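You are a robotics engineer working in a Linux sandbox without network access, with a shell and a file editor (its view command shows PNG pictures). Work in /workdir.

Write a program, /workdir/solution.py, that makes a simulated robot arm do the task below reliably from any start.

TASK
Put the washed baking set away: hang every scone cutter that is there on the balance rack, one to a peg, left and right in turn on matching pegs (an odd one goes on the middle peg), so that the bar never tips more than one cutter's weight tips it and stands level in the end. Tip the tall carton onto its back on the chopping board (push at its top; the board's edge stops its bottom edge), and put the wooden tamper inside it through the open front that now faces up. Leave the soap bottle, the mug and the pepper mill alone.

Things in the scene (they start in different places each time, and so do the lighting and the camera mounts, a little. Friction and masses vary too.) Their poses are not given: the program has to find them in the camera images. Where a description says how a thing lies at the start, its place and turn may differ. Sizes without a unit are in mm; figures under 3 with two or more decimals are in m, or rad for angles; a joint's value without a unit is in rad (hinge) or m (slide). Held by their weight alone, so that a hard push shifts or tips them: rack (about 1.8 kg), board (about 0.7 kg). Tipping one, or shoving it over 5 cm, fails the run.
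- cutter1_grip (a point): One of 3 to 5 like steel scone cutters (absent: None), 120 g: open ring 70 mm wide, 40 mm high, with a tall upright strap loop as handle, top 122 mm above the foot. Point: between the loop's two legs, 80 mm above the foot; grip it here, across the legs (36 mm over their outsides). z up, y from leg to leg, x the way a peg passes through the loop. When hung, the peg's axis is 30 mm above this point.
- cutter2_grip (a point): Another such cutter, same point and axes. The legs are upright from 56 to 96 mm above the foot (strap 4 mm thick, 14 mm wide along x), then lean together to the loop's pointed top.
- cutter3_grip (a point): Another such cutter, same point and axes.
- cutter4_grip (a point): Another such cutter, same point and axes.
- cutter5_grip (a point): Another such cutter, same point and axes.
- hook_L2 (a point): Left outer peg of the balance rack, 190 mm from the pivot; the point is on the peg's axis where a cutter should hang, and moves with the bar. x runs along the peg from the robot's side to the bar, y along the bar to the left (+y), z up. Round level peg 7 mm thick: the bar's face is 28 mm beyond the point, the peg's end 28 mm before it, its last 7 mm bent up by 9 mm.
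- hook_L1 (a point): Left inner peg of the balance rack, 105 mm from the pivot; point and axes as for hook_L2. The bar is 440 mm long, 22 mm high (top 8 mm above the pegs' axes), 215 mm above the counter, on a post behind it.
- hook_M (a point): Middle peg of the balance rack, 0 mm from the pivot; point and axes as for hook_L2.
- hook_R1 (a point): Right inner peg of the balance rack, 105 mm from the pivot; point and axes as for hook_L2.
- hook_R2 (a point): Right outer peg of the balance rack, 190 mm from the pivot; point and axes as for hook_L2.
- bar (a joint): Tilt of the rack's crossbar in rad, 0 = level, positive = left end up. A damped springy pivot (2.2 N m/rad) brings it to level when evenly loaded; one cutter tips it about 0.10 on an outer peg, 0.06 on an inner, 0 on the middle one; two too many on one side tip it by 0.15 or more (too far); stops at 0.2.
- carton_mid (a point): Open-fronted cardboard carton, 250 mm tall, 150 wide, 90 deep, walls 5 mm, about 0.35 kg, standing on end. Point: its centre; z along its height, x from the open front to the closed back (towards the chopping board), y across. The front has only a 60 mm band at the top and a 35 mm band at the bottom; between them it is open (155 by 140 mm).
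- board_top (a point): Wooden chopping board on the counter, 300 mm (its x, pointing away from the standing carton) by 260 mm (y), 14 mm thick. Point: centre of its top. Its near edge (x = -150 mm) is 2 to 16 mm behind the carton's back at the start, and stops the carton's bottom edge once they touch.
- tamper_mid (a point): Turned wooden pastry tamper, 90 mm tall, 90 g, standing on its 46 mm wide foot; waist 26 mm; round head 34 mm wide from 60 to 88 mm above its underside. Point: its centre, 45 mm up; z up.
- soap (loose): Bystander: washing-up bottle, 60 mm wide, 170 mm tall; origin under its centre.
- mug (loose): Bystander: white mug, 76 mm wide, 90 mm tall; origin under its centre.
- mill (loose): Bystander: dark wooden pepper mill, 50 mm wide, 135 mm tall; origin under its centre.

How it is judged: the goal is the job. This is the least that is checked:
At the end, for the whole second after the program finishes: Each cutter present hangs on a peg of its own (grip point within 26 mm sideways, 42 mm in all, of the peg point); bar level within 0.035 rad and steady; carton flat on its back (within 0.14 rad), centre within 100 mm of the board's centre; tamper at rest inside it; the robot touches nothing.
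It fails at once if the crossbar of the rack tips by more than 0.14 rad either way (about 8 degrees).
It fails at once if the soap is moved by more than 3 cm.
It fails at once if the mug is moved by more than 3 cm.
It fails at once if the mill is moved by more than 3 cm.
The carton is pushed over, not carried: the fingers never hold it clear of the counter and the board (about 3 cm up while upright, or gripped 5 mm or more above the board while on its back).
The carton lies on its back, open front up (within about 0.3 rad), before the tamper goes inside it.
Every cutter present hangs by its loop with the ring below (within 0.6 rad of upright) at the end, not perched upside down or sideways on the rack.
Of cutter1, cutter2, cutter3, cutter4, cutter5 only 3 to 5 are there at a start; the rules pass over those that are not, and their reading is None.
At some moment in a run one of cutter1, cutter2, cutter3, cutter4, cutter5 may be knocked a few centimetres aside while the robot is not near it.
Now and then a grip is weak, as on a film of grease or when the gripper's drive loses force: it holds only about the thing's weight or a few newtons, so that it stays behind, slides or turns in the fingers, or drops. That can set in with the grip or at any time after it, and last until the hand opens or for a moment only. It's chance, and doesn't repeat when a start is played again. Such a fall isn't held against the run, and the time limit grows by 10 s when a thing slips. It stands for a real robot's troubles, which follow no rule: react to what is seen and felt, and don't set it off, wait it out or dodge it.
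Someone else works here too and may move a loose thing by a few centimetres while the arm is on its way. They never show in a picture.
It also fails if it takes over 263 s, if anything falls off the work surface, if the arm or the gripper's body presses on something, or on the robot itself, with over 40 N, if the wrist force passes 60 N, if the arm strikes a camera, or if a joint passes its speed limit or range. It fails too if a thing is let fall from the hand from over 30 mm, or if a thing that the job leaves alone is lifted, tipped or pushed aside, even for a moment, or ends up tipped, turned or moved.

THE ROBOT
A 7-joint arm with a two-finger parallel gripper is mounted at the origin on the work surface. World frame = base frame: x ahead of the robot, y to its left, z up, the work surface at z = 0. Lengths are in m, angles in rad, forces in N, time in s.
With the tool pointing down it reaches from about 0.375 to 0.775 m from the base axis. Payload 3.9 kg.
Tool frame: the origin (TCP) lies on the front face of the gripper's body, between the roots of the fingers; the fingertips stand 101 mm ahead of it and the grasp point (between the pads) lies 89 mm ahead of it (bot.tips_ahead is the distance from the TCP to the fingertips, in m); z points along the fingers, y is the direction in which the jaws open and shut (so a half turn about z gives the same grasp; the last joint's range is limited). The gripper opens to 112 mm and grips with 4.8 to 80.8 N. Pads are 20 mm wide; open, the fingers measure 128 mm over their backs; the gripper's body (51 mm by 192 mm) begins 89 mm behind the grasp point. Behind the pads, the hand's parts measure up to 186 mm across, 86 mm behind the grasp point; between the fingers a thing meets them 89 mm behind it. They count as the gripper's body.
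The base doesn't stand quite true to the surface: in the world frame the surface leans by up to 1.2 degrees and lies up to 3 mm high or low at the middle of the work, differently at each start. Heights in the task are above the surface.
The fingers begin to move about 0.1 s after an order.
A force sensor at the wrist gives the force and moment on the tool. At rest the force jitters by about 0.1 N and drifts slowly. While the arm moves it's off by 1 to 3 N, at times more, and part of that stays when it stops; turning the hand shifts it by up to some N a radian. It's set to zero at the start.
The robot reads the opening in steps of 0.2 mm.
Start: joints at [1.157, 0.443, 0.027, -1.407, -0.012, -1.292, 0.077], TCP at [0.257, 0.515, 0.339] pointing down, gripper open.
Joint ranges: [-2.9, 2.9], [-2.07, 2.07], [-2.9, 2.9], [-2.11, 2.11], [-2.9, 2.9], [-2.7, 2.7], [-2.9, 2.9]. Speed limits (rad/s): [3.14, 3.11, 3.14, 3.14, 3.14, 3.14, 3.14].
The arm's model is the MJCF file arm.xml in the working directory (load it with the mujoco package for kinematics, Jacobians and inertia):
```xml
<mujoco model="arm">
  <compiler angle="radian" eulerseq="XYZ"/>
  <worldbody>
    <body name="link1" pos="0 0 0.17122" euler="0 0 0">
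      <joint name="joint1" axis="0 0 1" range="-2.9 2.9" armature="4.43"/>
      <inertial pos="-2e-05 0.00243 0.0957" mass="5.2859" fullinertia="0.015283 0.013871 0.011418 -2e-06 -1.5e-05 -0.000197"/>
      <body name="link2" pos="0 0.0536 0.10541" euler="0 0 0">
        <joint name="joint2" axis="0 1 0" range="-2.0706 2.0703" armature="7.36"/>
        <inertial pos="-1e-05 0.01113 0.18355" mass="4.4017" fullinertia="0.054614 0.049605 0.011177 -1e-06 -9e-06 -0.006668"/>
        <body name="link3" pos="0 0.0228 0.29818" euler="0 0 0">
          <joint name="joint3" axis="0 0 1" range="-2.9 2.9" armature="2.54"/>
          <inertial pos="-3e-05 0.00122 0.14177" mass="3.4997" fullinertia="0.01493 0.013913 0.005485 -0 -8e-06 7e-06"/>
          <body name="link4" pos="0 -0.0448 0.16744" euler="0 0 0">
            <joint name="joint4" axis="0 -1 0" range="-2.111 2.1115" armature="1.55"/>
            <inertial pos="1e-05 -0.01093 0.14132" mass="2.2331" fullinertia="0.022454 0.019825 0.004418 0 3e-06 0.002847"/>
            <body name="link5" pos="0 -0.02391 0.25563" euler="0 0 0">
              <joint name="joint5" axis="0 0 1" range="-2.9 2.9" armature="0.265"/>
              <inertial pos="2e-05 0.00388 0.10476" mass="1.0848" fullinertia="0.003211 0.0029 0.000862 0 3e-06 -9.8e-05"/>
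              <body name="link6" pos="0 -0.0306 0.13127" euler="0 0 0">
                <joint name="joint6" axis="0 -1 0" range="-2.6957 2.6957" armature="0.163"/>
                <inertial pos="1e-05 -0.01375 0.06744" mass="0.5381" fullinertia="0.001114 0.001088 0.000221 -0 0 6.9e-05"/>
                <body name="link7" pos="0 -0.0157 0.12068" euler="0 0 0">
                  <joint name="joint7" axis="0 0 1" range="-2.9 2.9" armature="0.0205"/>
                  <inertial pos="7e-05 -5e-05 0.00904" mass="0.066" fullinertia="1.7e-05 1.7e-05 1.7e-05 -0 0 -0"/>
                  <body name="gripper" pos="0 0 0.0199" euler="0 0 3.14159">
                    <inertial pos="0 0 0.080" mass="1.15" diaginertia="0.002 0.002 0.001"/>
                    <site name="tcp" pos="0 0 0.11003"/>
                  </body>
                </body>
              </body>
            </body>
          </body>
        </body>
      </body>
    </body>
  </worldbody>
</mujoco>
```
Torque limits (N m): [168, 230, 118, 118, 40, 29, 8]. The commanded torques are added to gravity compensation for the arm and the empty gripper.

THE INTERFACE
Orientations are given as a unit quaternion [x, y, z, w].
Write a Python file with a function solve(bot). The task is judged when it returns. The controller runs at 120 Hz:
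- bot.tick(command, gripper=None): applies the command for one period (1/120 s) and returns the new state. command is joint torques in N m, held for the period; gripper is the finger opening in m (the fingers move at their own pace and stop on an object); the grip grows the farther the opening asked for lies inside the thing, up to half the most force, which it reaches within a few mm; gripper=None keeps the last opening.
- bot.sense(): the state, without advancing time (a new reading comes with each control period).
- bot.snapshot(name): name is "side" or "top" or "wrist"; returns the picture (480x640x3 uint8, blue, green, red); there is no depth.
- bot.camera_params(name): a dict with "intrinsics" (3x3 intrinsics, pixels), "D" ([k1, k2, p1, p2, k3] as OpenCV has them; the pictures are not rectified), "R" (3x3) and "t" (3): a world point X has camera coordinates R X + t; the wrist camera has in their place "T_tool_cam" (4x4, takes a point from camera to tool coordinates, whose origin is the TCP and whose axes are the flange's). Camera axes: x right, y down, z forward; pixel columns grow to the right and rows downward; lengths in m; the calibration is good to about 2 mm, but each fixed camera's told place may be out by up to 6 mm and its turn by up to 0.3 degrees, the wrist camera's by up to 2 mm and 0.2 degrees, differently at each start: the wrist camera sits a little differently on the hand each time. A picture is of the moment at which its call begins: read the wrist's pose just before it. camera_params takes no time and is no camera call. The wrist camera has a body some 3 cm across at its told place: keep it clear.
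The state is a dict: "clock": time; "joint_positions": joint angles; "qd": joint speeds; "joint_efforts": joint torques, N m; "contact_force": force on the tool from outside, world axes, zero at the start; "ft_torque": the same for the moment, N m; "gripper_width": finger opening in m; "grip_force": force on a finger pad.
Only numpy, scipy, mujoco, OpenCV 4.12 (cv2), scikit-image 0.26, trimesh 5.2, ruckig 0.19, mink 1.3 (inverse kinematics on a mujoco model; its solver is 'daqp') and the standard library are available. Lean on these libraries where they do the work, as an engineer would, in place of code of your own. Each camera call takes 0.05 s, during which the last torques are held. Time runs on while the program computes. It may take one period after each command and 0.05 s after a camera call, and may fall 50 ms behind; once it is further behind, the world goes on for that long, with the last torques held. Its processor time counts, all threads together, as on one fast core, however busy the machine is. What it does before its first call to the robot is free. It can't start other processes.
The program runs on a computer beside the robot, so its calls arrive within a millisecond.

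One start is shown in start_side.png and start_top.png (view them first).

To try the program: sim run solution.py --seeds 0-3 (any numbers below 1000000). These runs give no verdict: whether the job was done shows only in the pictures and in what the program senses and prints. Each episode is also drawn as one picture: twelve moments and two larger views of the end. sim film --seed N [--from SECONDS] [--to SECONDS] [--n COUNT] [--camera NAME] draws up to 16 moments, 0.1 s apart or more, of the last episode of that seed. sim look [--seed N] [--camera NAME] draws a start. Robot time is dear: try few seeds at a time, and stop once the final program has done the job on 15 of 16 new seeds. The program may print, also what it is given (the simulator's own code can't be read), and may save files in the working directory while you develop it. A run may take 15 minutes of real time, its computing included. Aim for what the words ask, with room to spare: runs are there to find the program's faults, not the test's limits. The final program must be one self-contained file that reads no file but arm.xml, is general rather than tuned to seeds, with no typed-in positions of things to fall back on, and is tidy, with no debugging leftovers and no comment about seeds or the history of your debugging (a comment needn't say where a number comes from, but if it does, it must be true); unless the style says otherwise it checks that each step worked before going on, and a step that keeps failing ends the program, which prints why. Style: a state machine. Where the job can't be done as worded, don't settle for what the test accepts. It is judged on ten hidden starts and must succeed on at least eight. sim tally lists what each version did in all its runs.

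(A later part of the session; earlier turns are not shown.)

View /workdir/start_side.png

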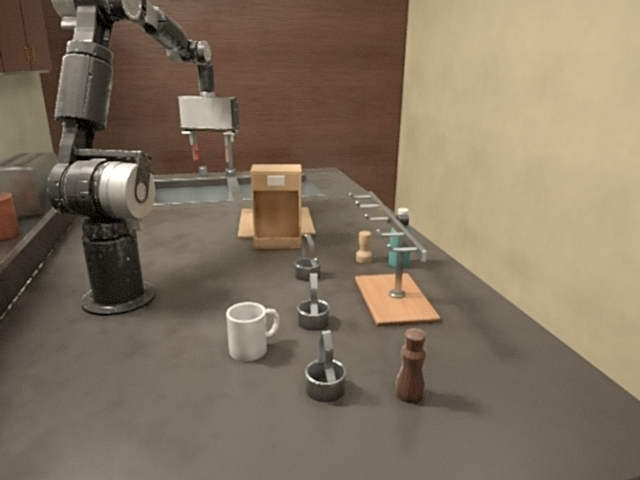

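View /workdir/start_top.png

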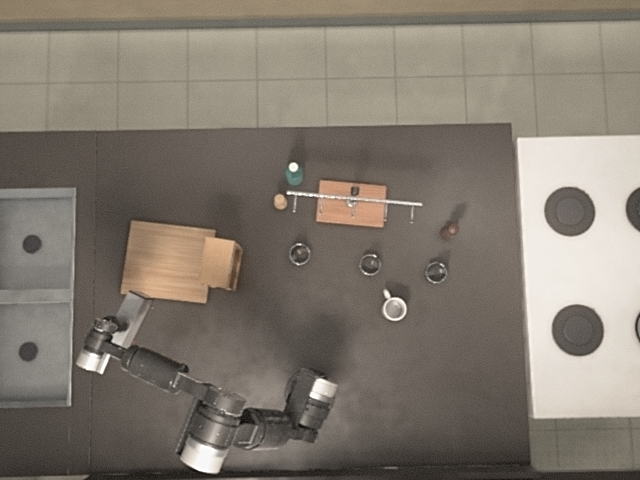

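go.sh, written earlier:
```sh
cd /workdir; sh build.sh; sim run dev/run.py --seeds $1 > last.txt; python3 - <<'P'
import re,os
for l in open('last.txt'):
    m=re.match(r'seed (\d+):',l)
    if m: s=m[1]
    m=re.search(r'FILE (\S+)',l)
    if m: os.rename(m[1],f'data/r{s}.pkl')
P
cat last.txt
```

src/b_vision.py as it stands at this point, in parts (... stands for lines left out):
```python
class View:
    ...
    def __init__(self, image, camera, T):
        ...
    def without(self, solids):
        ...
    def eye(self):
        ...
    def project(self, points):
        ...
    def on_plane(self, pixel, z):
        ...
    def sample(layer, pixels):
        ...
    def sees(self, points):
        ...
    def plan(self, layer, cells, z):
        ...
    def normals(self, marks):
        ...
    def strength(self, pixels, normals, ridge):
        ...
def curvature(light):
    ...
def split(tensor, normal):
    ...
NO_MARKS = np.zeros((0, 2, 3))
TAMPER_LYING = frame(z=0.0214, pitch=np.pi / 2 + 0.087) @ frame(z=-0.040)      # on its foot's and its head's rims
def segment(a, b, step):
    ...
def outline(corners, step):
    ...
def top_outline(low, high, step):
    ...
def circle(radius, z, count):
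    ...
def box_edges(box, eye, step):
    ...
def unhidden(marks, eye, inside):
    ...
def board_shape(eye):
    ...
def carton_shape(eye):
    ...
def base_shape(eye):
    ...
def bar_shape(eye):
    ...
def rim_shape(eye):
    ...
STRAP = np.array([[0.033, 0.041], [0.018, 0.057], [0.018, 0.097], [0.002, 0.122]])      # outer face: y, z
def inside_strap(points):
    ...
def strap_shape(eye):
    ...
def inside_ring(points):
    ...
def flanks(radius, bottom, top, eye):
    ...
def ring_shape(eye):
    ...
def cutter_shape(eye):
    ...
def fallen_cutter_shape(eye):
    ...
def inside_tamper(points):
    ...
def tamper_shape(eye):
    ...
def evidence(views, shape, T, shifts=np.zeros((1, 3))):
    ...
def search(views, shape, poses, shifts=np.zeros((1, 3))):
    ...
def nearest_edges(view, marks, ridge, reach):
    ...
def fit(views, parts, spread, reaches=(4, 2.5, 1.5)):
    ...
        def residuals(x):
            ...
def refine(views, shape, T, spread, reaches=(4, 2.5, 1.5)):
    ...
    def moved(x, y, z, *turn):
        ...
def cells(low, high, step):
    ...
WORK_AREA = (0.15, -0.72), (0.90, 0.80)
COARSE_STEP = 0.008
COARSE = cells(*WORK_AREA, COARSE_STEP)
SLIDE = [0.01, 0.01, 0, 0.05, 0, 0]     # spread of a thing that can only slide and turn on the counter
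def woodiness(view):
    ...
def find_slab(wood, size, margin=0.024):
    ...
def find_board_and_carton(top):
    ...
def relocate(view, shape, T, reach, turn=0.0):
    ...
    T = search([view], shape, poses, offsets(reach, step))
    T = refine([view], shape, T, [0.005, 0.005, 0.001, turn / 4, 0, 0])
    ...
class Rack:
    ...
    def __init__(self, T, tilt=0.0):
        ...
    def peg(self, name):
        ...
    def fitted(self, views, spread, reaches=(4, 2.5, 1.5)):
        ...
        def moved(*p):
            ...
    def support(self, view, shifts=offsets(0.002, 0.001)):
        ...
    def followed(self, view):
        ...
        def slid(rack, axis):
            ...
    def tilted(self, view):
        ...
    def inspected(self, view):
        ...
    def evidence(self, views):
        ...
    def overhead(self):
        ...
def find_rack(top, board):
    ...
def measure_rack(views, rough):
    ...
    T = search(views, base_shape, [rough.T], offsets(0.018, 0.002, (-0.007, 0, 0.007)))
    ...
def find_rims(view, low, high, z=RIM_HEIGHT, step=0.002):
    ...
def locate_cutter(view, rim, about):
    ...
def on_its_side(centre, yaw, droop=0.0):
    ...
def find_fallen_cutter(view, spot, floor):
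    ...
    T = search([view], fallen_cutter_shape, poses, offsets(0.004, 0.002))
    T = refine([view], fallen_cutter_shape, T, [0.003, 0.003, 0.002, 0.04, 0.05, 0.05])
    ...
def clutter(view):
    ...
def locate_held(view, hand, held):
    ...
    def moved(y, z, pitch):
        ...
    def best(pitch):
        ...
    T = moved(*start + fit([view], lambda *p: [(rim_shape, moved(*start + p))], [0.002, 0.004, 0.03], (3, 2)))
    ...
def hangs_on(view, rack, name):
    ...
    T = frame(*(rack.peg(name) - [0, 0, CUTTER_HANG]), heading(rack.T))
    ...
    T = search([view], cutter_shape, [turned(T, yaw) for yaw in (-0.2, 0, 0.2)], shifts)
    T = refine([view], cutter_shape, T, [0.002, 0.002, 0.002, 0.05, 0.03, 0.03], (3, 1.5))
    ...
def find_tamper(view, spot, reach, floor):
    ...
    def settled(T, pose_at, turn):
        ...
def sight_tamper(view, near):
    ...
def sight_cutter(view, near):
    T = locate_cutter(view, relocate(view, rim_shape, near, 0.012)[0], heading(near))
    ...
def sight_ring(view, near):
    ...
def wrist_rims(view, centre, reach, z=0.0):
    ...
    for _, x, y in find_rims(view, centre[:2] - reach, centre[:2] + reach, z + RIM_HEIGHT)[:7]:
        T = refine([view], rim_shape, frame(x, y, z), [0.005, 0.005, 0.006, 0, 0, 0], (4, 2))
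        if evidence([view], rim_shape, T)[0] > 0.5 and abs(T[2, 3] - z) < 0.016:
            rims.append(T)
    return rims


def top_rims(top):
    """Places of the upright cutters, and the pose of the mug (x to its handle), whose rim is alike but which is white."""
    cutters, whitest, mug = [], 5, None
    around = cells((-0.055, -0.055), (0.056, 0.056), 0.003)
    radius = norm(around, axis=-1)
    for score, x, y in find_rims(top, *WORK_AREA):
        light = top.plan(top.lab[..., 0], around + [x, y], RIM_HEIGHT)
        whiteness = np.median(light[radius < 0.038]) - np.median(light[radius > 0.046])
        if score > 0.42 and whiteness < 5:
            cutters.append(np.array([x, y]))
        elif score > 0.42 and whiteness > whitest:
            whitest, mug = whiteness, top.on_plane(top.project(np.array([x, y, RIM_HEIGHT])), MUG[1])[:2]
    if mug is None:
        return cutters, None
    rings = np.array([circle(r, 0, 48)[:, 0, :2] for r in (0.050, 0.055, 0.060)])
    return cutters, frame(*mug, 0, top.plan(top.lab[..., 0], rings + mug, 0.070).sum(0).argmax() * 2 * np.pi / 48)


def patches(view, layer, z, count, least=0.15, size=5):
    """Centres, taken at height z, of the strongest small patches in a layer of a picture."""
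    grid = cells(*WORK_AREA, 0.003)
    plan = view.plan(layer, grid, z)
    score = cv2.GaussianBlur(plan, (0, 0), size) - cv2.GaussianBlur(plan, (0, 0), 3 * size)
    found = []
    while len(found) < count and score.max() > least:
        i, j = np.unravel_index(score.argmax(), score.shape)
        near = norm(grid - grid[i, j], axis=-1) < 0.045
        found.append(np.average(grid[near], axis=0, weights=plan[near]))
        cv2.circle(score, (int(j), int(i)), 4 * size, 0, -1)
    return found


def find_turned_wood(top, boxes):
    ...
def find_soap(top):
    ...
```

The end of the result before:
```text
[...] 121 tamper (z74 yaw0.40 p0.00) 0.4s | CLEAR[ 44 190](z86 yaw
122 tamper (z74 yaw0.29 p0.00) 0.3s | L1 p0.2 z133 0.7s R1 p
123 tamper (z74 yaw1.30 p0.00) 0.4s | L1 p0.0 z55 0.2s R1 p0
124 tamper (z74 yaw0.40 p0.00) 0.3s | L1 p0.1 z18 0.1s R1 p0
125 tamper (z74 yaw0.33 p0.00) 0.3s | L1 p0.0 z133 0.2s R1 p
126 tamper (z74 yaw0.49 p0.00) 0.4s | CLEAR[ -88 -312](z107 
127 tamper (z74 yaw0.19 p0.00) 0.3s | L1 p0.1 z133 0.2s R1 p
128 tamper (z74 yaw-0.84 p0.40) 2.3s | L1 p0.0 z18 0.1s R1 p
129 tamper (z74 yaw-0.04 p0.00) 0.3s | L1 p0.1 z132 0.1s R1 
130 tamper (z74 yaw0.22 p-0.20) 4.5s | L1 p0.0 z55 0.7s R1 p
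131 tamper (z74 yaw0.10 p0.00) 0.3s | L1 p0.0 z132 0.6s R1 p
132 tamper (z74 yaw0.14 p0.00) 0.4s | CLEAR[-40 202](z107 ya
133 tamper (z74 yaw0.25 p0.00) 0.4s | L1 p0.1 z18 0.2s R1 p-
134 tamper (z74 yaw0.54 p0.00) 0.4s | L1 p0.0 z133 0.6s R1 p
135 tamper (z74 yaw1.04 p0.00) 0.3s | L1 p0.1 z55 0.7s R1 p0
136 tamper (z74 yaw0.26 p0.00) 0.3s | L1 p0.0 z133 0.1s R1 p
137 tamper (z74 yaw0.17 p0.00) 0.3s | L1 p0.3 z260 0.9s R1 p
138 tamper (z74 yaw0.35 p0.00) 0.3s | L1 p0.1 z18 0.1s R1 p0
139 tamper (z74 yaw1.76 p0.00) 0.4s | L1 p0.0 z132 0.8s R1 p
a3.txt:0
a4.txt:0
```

```bash
cd /workdir && cat dev/t5.py; ls looks | head -50
```

```text
exec(open('dev/util.py').read())
c=pickle.load(open('data/s6.pkl','rb'))['cams']['top']
ims=[];L={}
for s in range(100,140):
    top=mkview('top',None,cv2.imread(f'looks/{s}.png'),c)
    t0=time.time()
    board,carton=find_board_and_carton(top); rack=find_rack(top,board)
    cut,mug=top_rims(top); tam,mill=find_turned_wood(top,[(board,BOARD_BOX),(carton,CARTON_BOX),(rack.T,RACK_BASE)]); soap=find_soap(top)
    rel=lambda L:np.round([apply(inv(rack.T),[*p,0])[:2]*1000 for p in L]).astype(int).tolist()
    print(s,'%.2f %.2f %.2f'%(evidence([top],board_shape,board)[0],evidence([top],carton_shape,carton)[0],rack.evidence([top])),pr(rack.T)[[0,1,3]].round(2),len(cut),len(mug),'cut',rel(cut),'tam',rel(tam),'mill',rel(mill),'soap',rel(soap),'%.1f'%(time.time()-t0),[round(float(r[0]),2) for r in find_rims(top,*WORK_AREA)][len(cut):len(cut)+2])
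    L[s]=dict(board=board,carton=carton,rack=rack.T,cut=cut,mug=mug,tam=tam,mill=mill,soap=soap)
    im=draw(top,[(board_shape,board),(carton_shape,carton)]+rack.parts,1)
    for P,col,z in((cut,(0,255,255),.04),(mug,(255,0,0),.09),(tam,(0,0,255),.05),(mill,(255,0,255),.07),(soap,(255,255,0),.07)):
        for p in P: cv2.circle(im,tuple(top.project(np.array([*p,z])).round().astype(int).tolist()),14,col,1)
    cv2.putText(im,str(s),(110,130),0,.6,(0,0,255));ims.append(im[110:370,100:490])
tile(ims[:20],5);tile(ims[20:],5,'m2.png');pickle.dump(L,open('data/layouts.pkl','wb'))
100.png
101.png
102.png
103.png
104.png
105.png
106.png
107.png
108.png
109.png
110.png
111.png
112.png
113.png
114.png
115.png
116.png
117.png
118.png
119.png
120.png
121.png
122.png
123.png
124.png
125.png
126.png
127.png
128.png
129.png
130.png
131.png
132.png
133.png
134.png
135.png
136.png
137.png
138.png
139.png
```

```bash
cd /workdir && cat > dev/t5.py <<'P'
exec(open('dev/util.py').read())
c=pickle.load(open('data/s6.pkl','rb'))['cams']['top']
ims=[]
for s in range(100,140):
    top=mkview('top',None,cv2.imread(f'looks/{s}.png'),c)
    board,carton=find_board_and_carton(top); rack=find_rack(top,board)
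    cut,mug=top_rims(top); tam,mill=find_turned_wood(top,[(board,BOARD_BOX),(carton,CARTON_BOX),(rack.T,RACK_BASE)]); soap=find_soap(top)
    print(s,'%.2f %.2f %.2f'%(evidence([top],board_shape,board)[0],evidence([top],carton_shape,carton)[0],rack.evidence([top])),len(cut),mug is not None,len(tam),len(mill),len(soap))
    im=cv2.resize(top.image,None,fx=1.4,fy=1.4,interpolation=cv2.INTER_CUBIC)
    px=lambda p:tuple((top.project(np.array(p))*1.4).round().astype(int).tolist())
    for P,col,z in((cut,(0,255,255),.04),(tam[:1],(0,0,255),.05),(mill,(255,0,255),.07),(soap,(255,255,0),.07)):
        for p in P: cv2.circle(im,px([*p,z]),19,col,1)
    if mug is not None:
        cv2.circle(im,px(apply(mug,[0,0,.09])),20,(255,0,0),1); cv2.line(im,px(apply(mug,[.08,0,.07])),px(apply(mug,[.11,0,.07])),(255,0,0),2)
    cv2.putText(im,str(s),(290,170),0,.6,(0,0,255),2);ims.append(im[150:520,280:700])
tile(ims[:20],5);tile(ims[20:],5,'m2.png')
P
python3 dev/t5.py
```

```text
100 0.73 0.58 0.72 4 True 2 1 1
101 0.65 0.65 0.71 5 True 1 1 1
102 0.68 0.69 0.82 4 True 2 1 1
103 0.67 0.66 0.76 3 True 3 1 1
104 0.74 0.70 0.68 4 True 1 1 1
105 0.69 0.55 0.77 3 True 1 1 1
106 0.70 0.56 0.70 4 True 1 1 1
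107 0.70 0.56 0.77 5 True 1 1 1
108 0.75 0.57 0.78 4 True 1 1 1
109 0.66 0.70 0.74 5 True 1 1 1
110 0.72 0.66 0.82 4 True 1 1 1
111 0.65 0.56 0.69 3 True 2 1 1
112 0.71 0.52 0.75 3 True 2 1 1
113 0.65 0.62 0.69 3 True 3 1 1
114 0.73 0.58 0.81 2 True 3 1 1
115 0.74 0.53 0.72 5 True 2 1 1
116 0.63 0.51 0.69 4 True 1 1 1
117 0.71 0.66 0.82 2 True 2 1 1
118 0.66 0.49 0.67 6 True 1 1 1
119 0.66 0.71 0.77 4 True 3 1 1
120 0.74 0.59 0.74 3 True 2 1 1
121 0.68 0.54 0.69 3 True 2 1 1
122 0.65 0.61 0.75 4 True 2 1 1
123 0.70 0.61 0.78 5 True 1 1 1
124 0.64 0.70 0.82 3 True 2 1 1
125 0.58 0.45 0.75 4 True 3 1 1
126 0.62 0.59 0.78 5 True 1 1 1
127 0.74 0.55 0.82 4 True 2 1 1
128 0.66 0.68 0.71 4 True 1 1 1
129 0.68 0.60 0.67 5 True 1 1 1
130 0.59 0.47 0.77 2 True 2 1 1
131 0.66 0.67 0.76 5 True 2 1 1
132 0.66 0.55 0.66 4 True 1 1 1
133 0.64 0.48 0.74 3 True 1 1 1
134 0.75 0.61 0.74 3 True 1 1 1
135 0.64 0.55 0.79 3 True 2 1 1
136 0.72 0.56 0.72 3 True 2 1 1
137 0.68 0.64 0.75 4 True 2 1 1
138 0.69 0.54 0.66 3 True 2 1 1
139 0.75 0.49 0.70 3 True 1 1 1
```

View /workdir/m.png

View /workdir/m2.png

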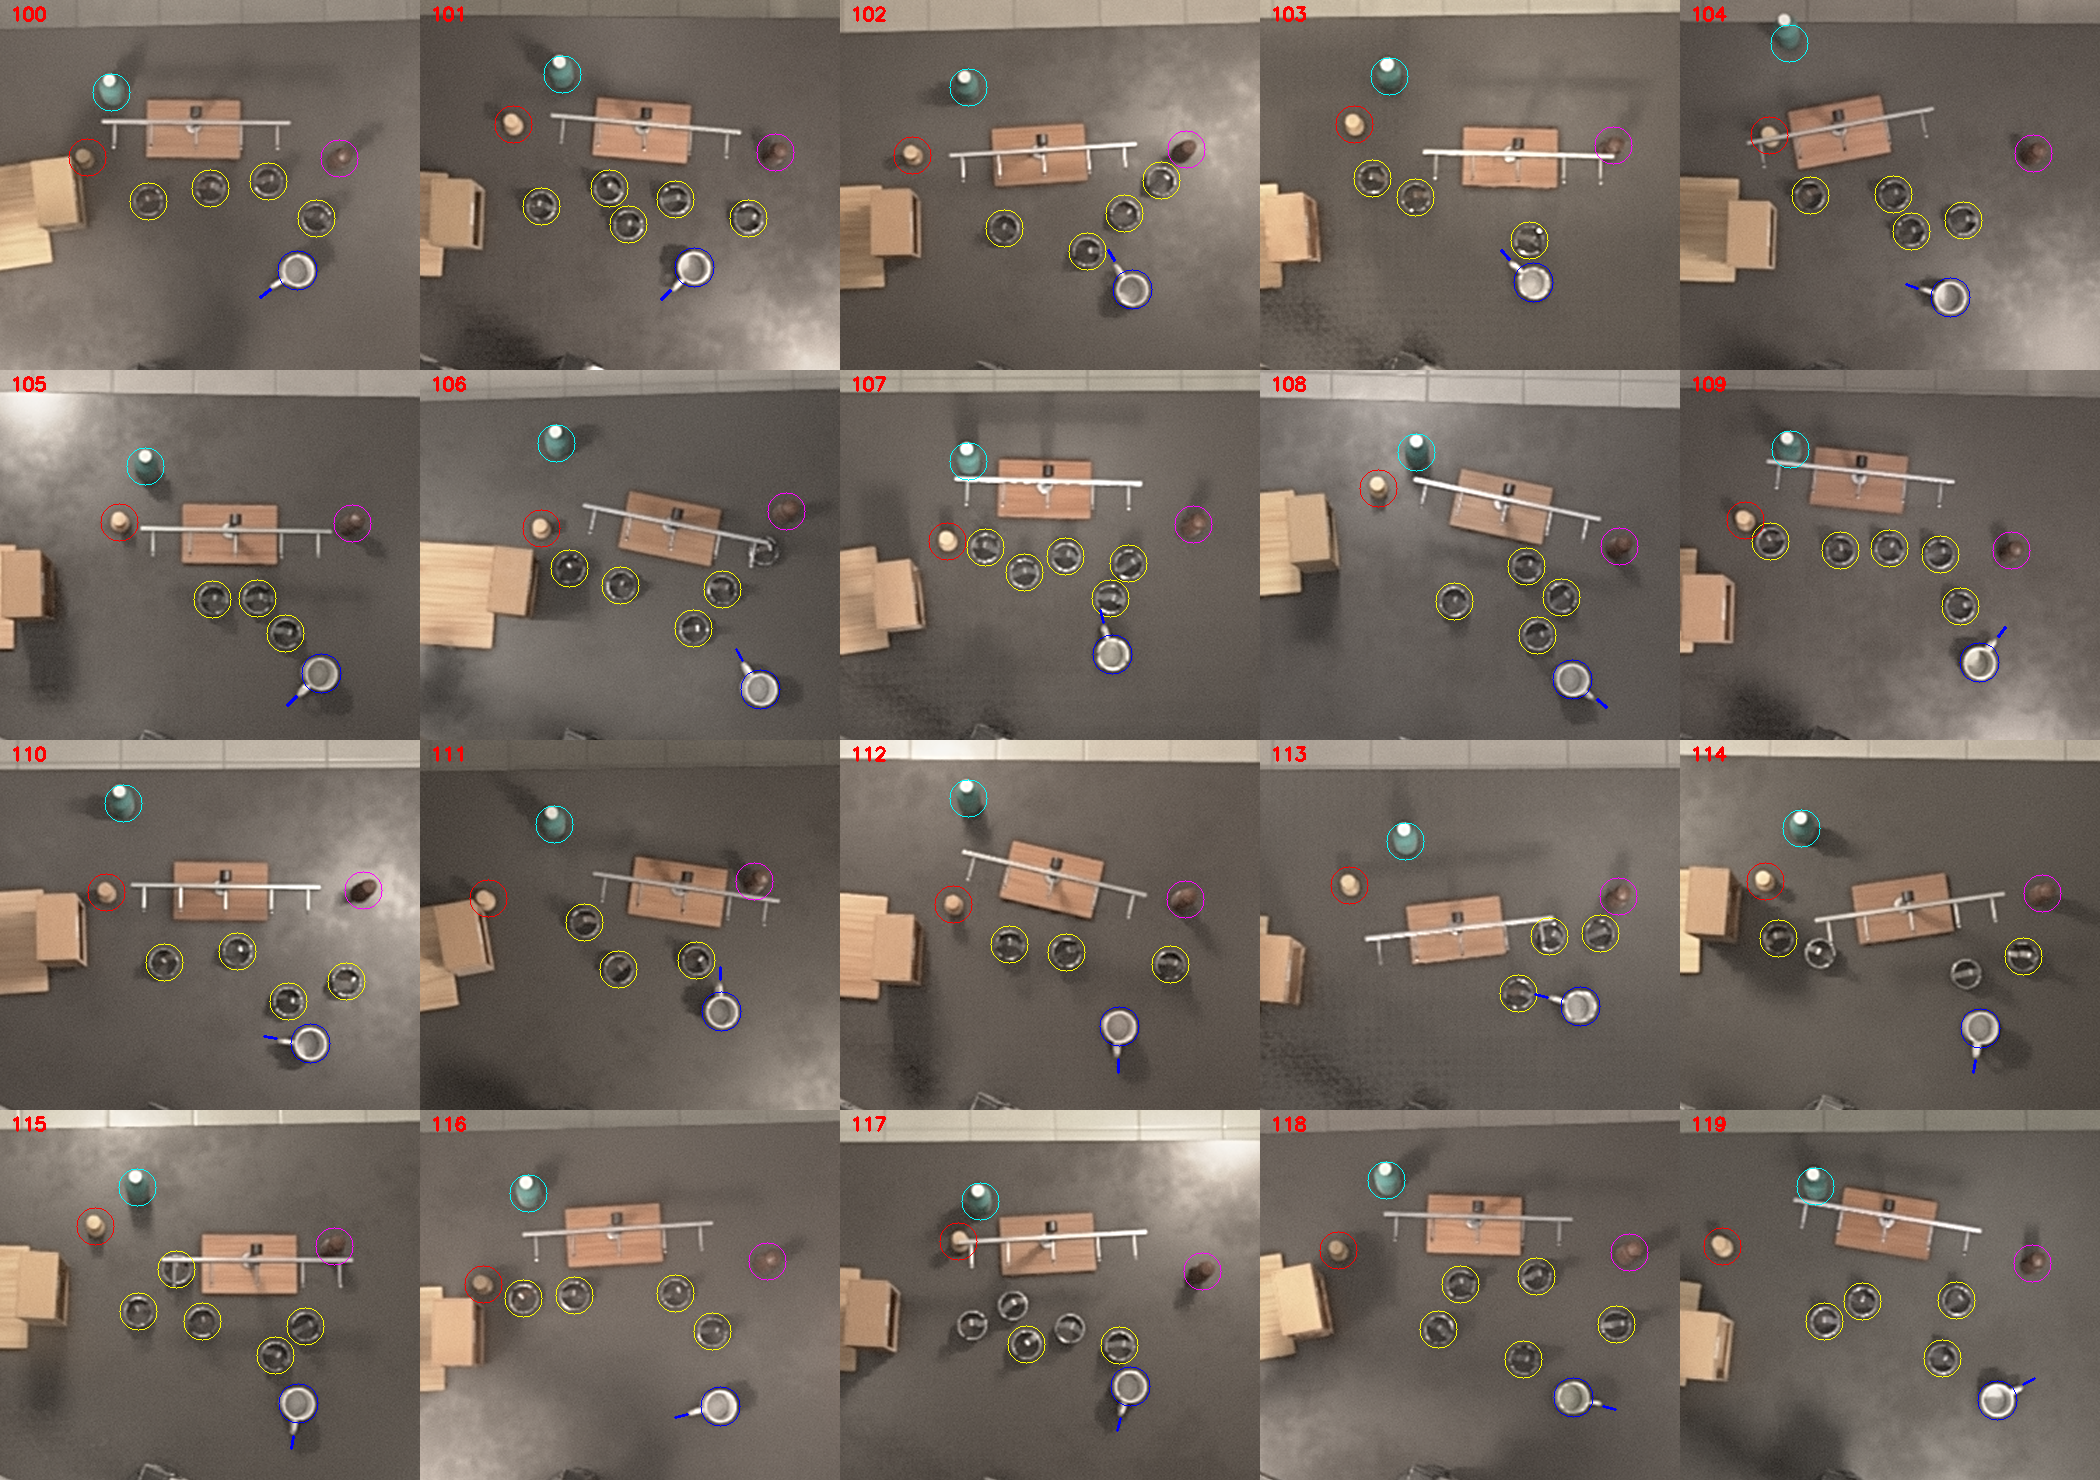

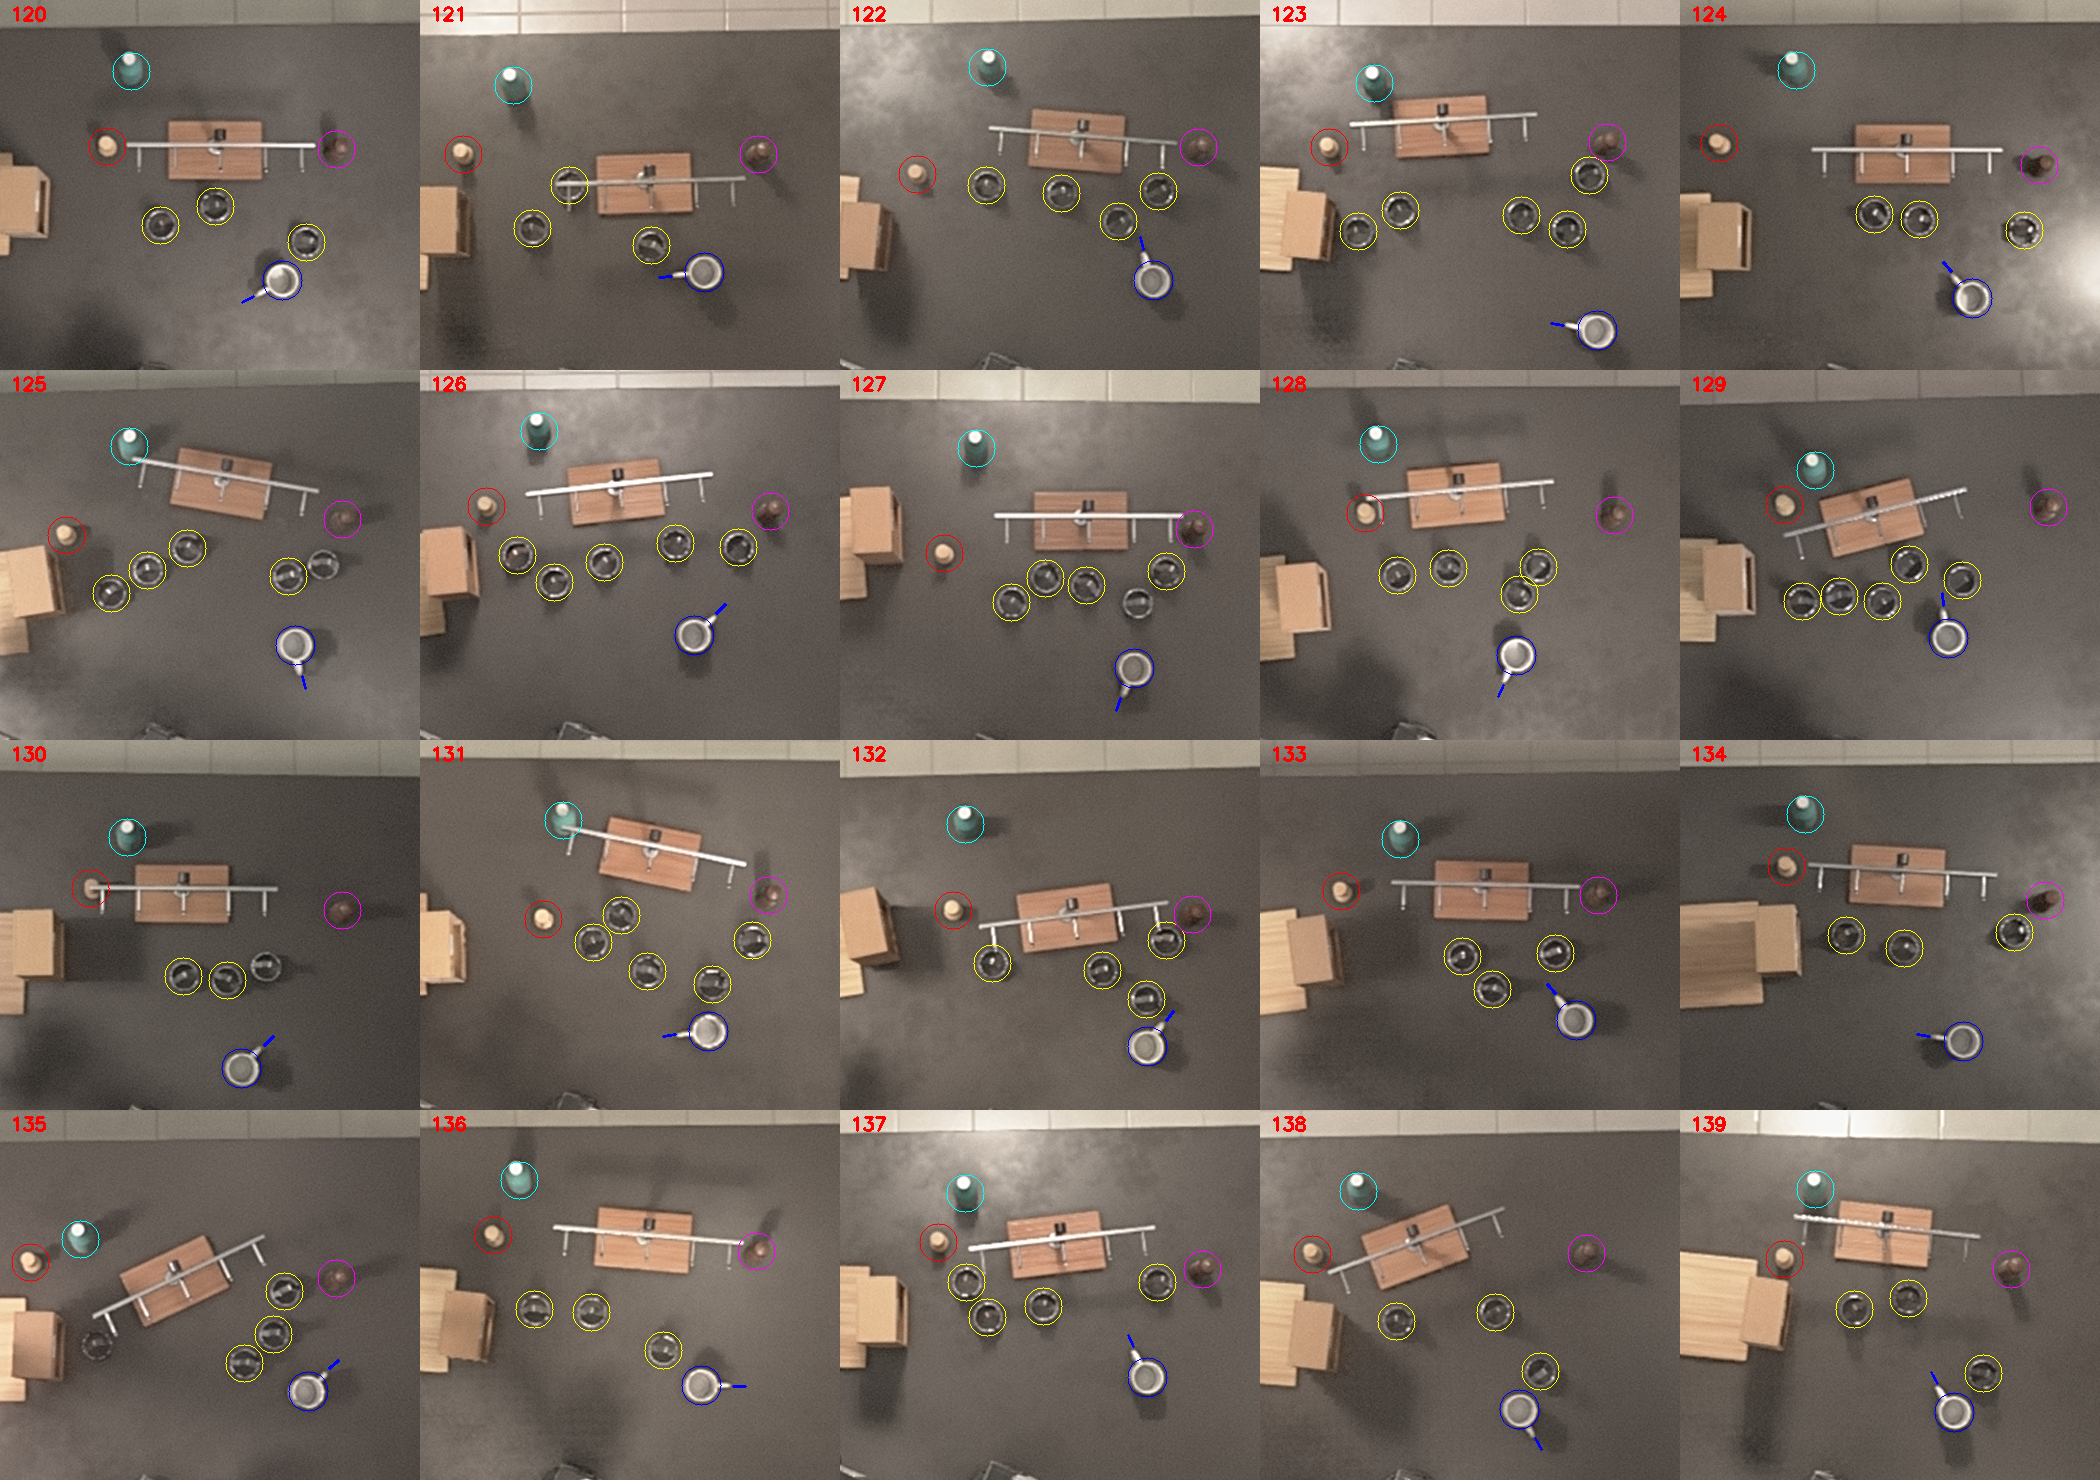

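```bash
cd /workdir && cat > dev/t12.py <<'P'
exec(open('dev/util.py').read())
c=pickle.load(open('data/s6.pkl','rb'))['cams']['top']
around = cells((-0.055, -0.055), (0.056, 0.056), 0.003); radius = norm(around, axis=-1)
for s in range(100,140):
    top=mkview('top',None,cv2.imread(f'looks/{s}.png'),c); out=[]
    for sc,x,y in find_rims(top,*WORK_AREA):
        light = top.plan(top.lab[..., 0], around + [x, y], RIM_HEIGHT)
        w = np.median(light[radius < 0.038]) - np.median(light[radius > 0.046])
        out.append('%.2f/%d'%(sc,w)+('(%.2f,%.2f)'%(x,y) if sc<.48 else ''))
    print(s,*out[:10])
P
python3 dev/t12.py
```

```text
100 0.71/25 0.65/0 0.59/-2 0.56/-1 0.56/1 0.34/-12(0.23,0.63) 0.33/0(0.66,-0.30) 0.32/1(0.66,0.05)
101 0.76/-2 0.74/-1 0.73/-2 0.69/1 0.69/0 0.67/17 0.33/0(0.68,-0.03) 0.32/33(0.34,0.34) 0.31/0(0.65,-0.38)
102 0.74/17 0.68/-4 0.67/-7 0.67/-8 0.66/-4 0.33/-5(0.58,-0.00) 0.31/11(0.58,-0.23) 0.30/2(0.61,-0.32)
103 0.73/40 0.64/0 0.56/-1 0.52/0 0.34/-1(0.65,-0.30) 0.34/2(0.58,-0.43) 0.33/10(0.65,-0.18) 0.31/3(0.58,-0.37) 0.30/-1(0.59,-0.11)
104 0.72/16 0.66/-2 0.65/-6 0.62/-3 0.56/-8 0.31/31(0.46,0.15)
105 0.67/-2 0.67/-1 0.65/22 0.60/1 0.32/0(0.57,-0.40) 0.32/10(0.57,-0.31) 0.32/30(0.33,0.58) 0.31/37(0.33,0.36) 0.31/0(0.57,-0.05) 0.31/8(0.55,-0.20)
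106 0.70/28 0.67/-4 0.67/-4 0.62/-3 0.52/-2 0.42/2(0.55,-0.50) 0.41/-28(0.25,0.62) 0.33/-30(0.19,0.73) 0.33/37(0.30,0.58) 0.31/-3(0.20,0.66)
107 0.71/1 0.71/3 0.71/31 0.65/4 0.64/0 0.62/0 0.33/1(0.70,0.02) 0.32/1(0.69,-0.33) 0.31/30(0.29,0.50)
108 0.75/-1 0.71/-2 0.66/0 0.66/0 0.65/24 0.33/39(0.47,0.30) 0.33/0(0.61,-0.42) 0.32/-3(0.68,-0.08)
109 0.75/0 0.74/-3 0.71/20 0.68/-4 0.68/-3 0.67/-1 0.31/40(0.16,0.70) 0.30/2(0.73,0.09) 0.30/32(0.44,0.26)
110 0.75/-8 0.74/14 0.70/-4 0.67/-5 0.65/-9 0.33/0(0.60,-0.35) 0.33/3(0.60,-0.23) 0.33/-1(0.28,-0.36) 0.33/4(0.60,-0.29) 0.33/-4(0.60,-0.06)
111 0.78/12 0.71/-4 0.68/-1 0.66/-2
112 0.70/25 0.65/-3 0.59/-2 0.52/-5 0.33/0(0.60,-0.34) 0.31/-8(0.67,-0.02) 0.31/10(0.17,0.76)
113 0.66/33 0.57/-4 0.52/0 0.48/-1(0.37,-0.29) 0.34/-1(0.56,-0.12) 0.33/10(0.57,-0.21) 0.33/4(0.55,-0.05) 0.32/0(0.47,0.03) 0.31/0(0.52,-0.31)
114 0.73/9 0.73/7 0.64/26 0.57/2 0.57/1 0.35/12(0.56,-0.30) 0.32/1(0.55,-0.25) 0.32/0(0.53,-0.04) 0.32/35(0.36,0.57) 0.31/0(0.57,-0.36)
115 0.69/0 0.67/25 0.66/-3 0.65/-2 0.63/-4 0.55/4 0.33/21(0.58,-0.18) 0.33/14(0.58,-0.35) 0.33/29(0.43,0.33) 0.32/0(0.60,-0.43)
116 0.71/4 0.70/30 0.68/-3 0.67/-4 0.65/-4 0.35/-12(0.24,0.62)
117 0.78/1 0.78/7 0.77/5 0.74/5 0.72/3 0.68/20 0.38/-8(0.23,0.61) 0.34/-1(0.64,0.00) 0.34/0(0.66,-0.32)
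118 0.68/-2 0.65/28 0.63/-3 0.60/-2 0.58/-2 0.48/-4 0.43/-16(0.25,0.59) 0.31/-10(0.19,0.69) 0.30/0(0.71,-0.01)
119 0.78/2 0.76/-1 0.73/-3 0.72/-2 0.65/28 0.33/1(0.69,-0.23) 0.32/1(0.68,-0.32) 0.32/0(0.74,0.02)
120 0.77/19 0.73/-3 0.71/-2 0.62/-4 0.33/8(0.20,0.63) 0.31/0(0.60,-0.02) 0.30/0(0.61,-0.36)
121 0.72/25 0.67/-2 0.56/0 0.51/4 0.35/15(0.29,0.59) 0.32/14(0.58,-0.28) 0.31/4(0.58,-0.16) 0.30/0(0.20,0.67)
122 0.72/21 0.66/-2 0.64/0 0.61/-1 0.57/-2 0.34/-3(0.23,0.64)
123 0.75/30 0.71/0 0.71/-2 0.70/-2 0.66/3 0.64/-3 0.33/-2(0.23,0.67) 0.32/2(0.66,0.07) 0.31/1(0.67,-0.01) 0.30/0(0.68,-0.24)
124 0.73/-1 0.72/-3 0.68/10 0.58/-13 0.34/1(0.60,-0.29) 0.33/2(0.59,-0.24) 0.33/0(0.59,-0.03) 0.33/1(0.60,-0.38)
125 0.75/1 0.70/5 0.70/2 0.69/23 0.67/1 0.64/-2 0.36/-41(0.26,0.64) 0.34/-14(0.20,0.70) 0.33/-11(0.15,0.51) 0.32/18(0.33,0.57)
126 0.74/21 0.74/-1 0.73/-5 0.71/2 0.66/-3 0.64/-2 0.34/-2(0.26,0.61) 0.32/4(0.70,-0.22) 0.32/1(0.71,-0.31) 0.31/0(0.67,0.03)
127 0.74/5 0.69/17 0.68/1 0.65/0 0.64/0 0.59/-1 0.34/1(0.61,-0.43) 0.32/4(0.61,-0.34) 0.31/0(0.61,-0.18) 0.31/-2(0.61,-0.09)
128 0.77/28 0.76/-3 0.72/-3 0.69/-1 0.68/-2 0.32/9(0.22,0.64) 0.31/0(0.69,-0.31)
129 0.76/17 0.66/-2 0.65/-4 0.65/2 0.64/0 0.64/-2 0.31/14(0.35,0.30)
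130 0.74/19 0.72/5 0.72/-1 0.70/0 0.36/-20(0.25,0.64) 0.34/1(0.60,0.08) 0.33/-1(0.60,-0.24) 0.33/2(0.60,-0.18) 0.31/37(0.32,0.60) 0.31/-11(0.19,0.73)
131 0.69/34 0.67/-3 0.63/-1 0.60/0 0.57/-2 0.53/-4 0.32/0(0.74,-0.04) 0.32/42(0.15,0.72) 0.31/0(0.67,-0.39)
132 0.71/0 0.71/-1 0.69/-4 0.68/26 0.67/0 0.39/-13(0.22,0.61) 0.34/21(0.60,-0.28) 0.33/0(0.59,-0.20) 0.33/39(0.29,0.57) 0.33/-1(0.51,-0.05)
133 0.72/3 0.71/0 0.71/23 0.70/2 0.36/31(0.30,0.56) 0.33/-30(0.17,0.68) 0.31/0(0.61,-0.03) 0.31/0(0.19,0.61) 0.30/1(0.61,-0.37)
134 0.71/12 0.68/-9 0.65/-2 0.63/-3 0.33/0(0.64,-0.34) 0.32/-4(0.65,-0.02) 0.31/4(0.64,-0.28)
135 0.68/1 0.66/29 0.63/3 0.57/0 0.40/-1(0.41,0.12) 0.35/5(0.57,0.02) 0.35/-1(0.48,0.06) 0.34/18(0.64,-0.13) 0.33/-15(0.24,0.62) 0.32/-1(0.63,-0.25)
136 0.71/24 0.67/0 0.66/0 0.64/3 0.33/0(0.67,-0.03) 0.30/1(0.64,-0.38)
137 0.75/-1 0.75/24 0.74/-2 0.72/-2 0.64/-3 0.32/15(0.64,-0.26) 0.31/-1(0.67,-0.34) 0.30/-3(0.63,-0.03)
138 0.72/24 0.67/0 0.66/0 0.64/-4 0.30/-4(0.21,0.67)
139 0.79/26 0.63/-4 0.59/-3 0.54/-4 0.31/-5(0.70,0.02) 0.31/4(0.72,-0.21)
```

```bash
cd /workdir && python3 - <<'P'
f='src/b_vision.py'; s=open(f).read()
i=s.index('def top_rims'); j=s.index('def patches')
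s=s[:i]+'''def top_rims(top):
    """Likely places of upright cutters, and the pose of the mug (x to its handle), whose rim is alike but which is white."""
    around = cells((-0.055, -0.055), (0.056, 0.056), 0.003)
    radius = norm(around, axis=-1)

    def whiteness(spot):
        light = top.plan(top.lab[..., 0], around + spot, RIM_HEIGHT)
        return np.median(light[radius < 0.038]) - np.median(light[radius > 0.046])

    rims = [(score, np.array([x, y])) for score, x, y in find_rims(top, *WORK_AREA) if score > 0.375]
    white = max((spot for score, spot in rims if score > 0.5 and whiteness(spot) > 5), key=whiteness, default=None)
    cutters = [spot for _, spot in rims if spot is not white]
    if white is None:
        return cutters, None
    mug = top.on_plane(top.project(np.r_[white, RIM_HEIGHT]), MUG[1])[:2]
    rings = np.array([circle(r, 0, 48)[:, 0, :2] for r in (0.050, 0.055, 0.060)])
    return cutters, frame(*mug, 0, top.plan(top.lab[..., 0], rings + mug, 0.070).sum(0).argmax() * 2 * np.pi / 48)


'''+s[j:]
open(f,'w').write(s)
P
cat > dev/hook_topple.py <<'P'

def HOOK(j):
    # development only: lay the second cutter on its side instead of hanging it
    a=j.arm; carry=j.carry_cutter; insp=j.inspect_rack; st={}; orig=list(HANGING_GRASPS)
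    def inspect_rack():
        n=insp()
        if len(j.hung)==1 and not st: HANGING_GRASPS.insert(0,Grasp(hand_at((0,0,CUTTER_GRIP),0,-0.45),0.068,(0.033,0.041)))
        return n
    def carry_cutter():
        if len(j.hung)==1 and not st:
            st[1]=1; HANGING_GRASPS[:]=orig; print('TOPPLE',np.arcsin(a.goal[2,0]))
            a.move(shifted(a.goal,(0,0,.03)),.2)
            for yaw in (0,.7,-.7,1.2,-1.2):
                g=hand_at(a.goal[:3,3]*[1,1,0]+[0,0,.085],heading(a.goal)+yaw,0.85)
                if a.can_reach(g) and Space(j.obstacles(),.06,(CUTTER_LOAD,j.held)).passable([a.goal,g],.003): break
            else: print('no topple'); return carry()
            a.move(g,.2); w=a.gripped; a.fingers(.06); a.wait(.4); a.move(shifted(a.goal,-.04*a.goal[:3,2]),.2); a.fingers(.026); a.gripped=w
            raise Slip('forced')
        return carry()
    j.inspect_rack=inspect_rack; j.carry_cutter=carry_cutter
P
HOOK=dev/hook_topple.py sh go.sh 130,111
```

```text
seed 130: ran (104.88 s, 4.52 s of it while the program computed)
  peaks (forces smoothed over 0.04 s; joint_speed as a share of its limit): {'wrist_N': 20.91, 'joint_speed': 0.77}; upsets: ['cutter1 was moved 34 mm at 31.8 s', 'cutter1 knocked at 39.0 s']
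  printed:
       0.0 s  survey
       6.1 s    3 cutters
       6.1 s  tip_carton
      12.9 s  check_carton
      14.2 s    carton on its back, 65 mm from the middle of the board
      14.2 s  pick_tamper
      19.7 s  stow_tamper
      26.8 s  check_tamper
      28.6 s  inspect_rack
      30.9 s    bar at -0.000 rad; hung: none; standing: 3
      30.9 s  pick_cutter
      32.2 s    a cutter has moved
      32.2 s  pick_cutter
      36.7 s  carry_cutter
      36.9 s    slip in carry_cutter (the grip went weak)
      36.9 s  recover
      36.9 s  secure_load
      38.6 s  pick_cutter
      40.2 s    a cutter has moved
      40.2 s  pick_cutter
      44.9 s  carry_cutter
      47.6 s  hang_cutter
      50.1 s    load 1.20 at 4.8
      51.4 s  inspect_rack
      53.0 s    bar at -0.057 rad; hung: L1; standing: 2
      53.0 s  pick_cutter
      58.5 s  set_cutter_down
      62.1 s  pick_cutter
      68.0 s  carry_cutter
    TOPPLE -9.501471988448052e-17
      72.4 s    slip in carry_cutter (forced)
      72.4 s  recover
      74.9 s  inspect_rack
      76.2 s    bar at -0.058 rad; hung: L1; standing: 2
      76.2 s  pick_cutter
      81.0 s  carry_cutter
      83.9 s  hang_cutter
      86.4 s    load 1.08 at 4.8
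      87.8 s  inspect_rack
      89.3 s    bar at -0.006 rad; hung: L1 R1; standing: 1
      89.3 s  pick_cutter
      94.1 s  carry_cutter
      96.9 s  hang_cutter
      99.4 s    load 1.72 at -0.5
     100.7 s  inspect_rack
     102.2 s    bar at -0.004 rad; hung: L1 M R1; standing: 0
     102.2 s  finish
     103.5 s  done: 3 cutters hung, bar at -0.006 rad, tamper in the carton
    FILE data/r_48573.pkl
seed 111: ran (106.71 s, 3.84 s of it while the program computed)
  peaks (forces smoothed over 0.04 s; joint_speed as a share of its limit): {'wrist_N': 18.13, 'joint_speed': 0.83}; upsets: ['cutter1 knocked at 12.0 s']
  printed:
       0.0 s  survey
       6.4 s    3 cutters
       6.4 s  tip_carton
      13.4 s  check_carton
      14.7 s    carton on its back, 61 mm from the middle of the board
      14.7 s  pick_tamper
      19.8 s  stow_tamper
      25.4 s  check_tamper
      27.1 s  inspect_rack
      29.2 s    bar at -0.005 rad; hung: none; standing: 3
      29.2 s  pick_cutter
      34.1 s  carry_cutter
      37.2 s  hang_cutter
      39.6 s    load 1.89 at 1.1
      40.9 s  inspect_rack
      42.5 s    bar at -0.058 rad; hung: L1; standing: 2
      42.5 s  pick_cutter
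      47.2 s  carry_cutter
    TOPPLE 0.09999999999999996
      49.6 s    bump in carry_cutter (15 N on the hand)
      49.6 s  recover
      49.6 s  secure_load
      51.0 s  search_cutters
      51.0 s    searching for cutters
      58.8 s  inspect_rack
      60.1 s    bar at -0.057 rad; hung: L1; standing: 2
      60.1 s  pick_cutter
      64.9 s  set_cutter_down
      67.8 s  pick_cutter
      73.5 s  carry_cutter
      74.0 s    slip in carry_cutter (the cutter slid 12 mm and swung 0.03 rad)
      74.0 s  recover
      74.0 s  secure_load
      76.3 s  pick_cutter
      82.4 s  carry_cutter
      85.7 s  hang_cutter
      88.0 s    load 1.04 at -0.7
      89.3 s  inspect_rack
      90.8 s    bar at -0.004 rad; hung: L1 R1; standing: 1
      90.8 s  pick_cutter
      95.8 s  carry_cutter
      98.8 s  hang_cutter
     101.2 s    load 2.26 at -5.3
     102.5 s  inspect_rack
     104.0 s    bar at -0.002 rad; hung: L1 M R1; standing: 0
     104.0 s  finish
     105.4 s  done: 3 cutters hung, bar at -0.002 rad, tamper in the carton
    FILE data/r_42643.pkl
seed 111 drawn, picture: /workdir/pics/film_22_111.png
seed 130 drawn, picture: /workdir/pics/film_22_130.png
2 run
```

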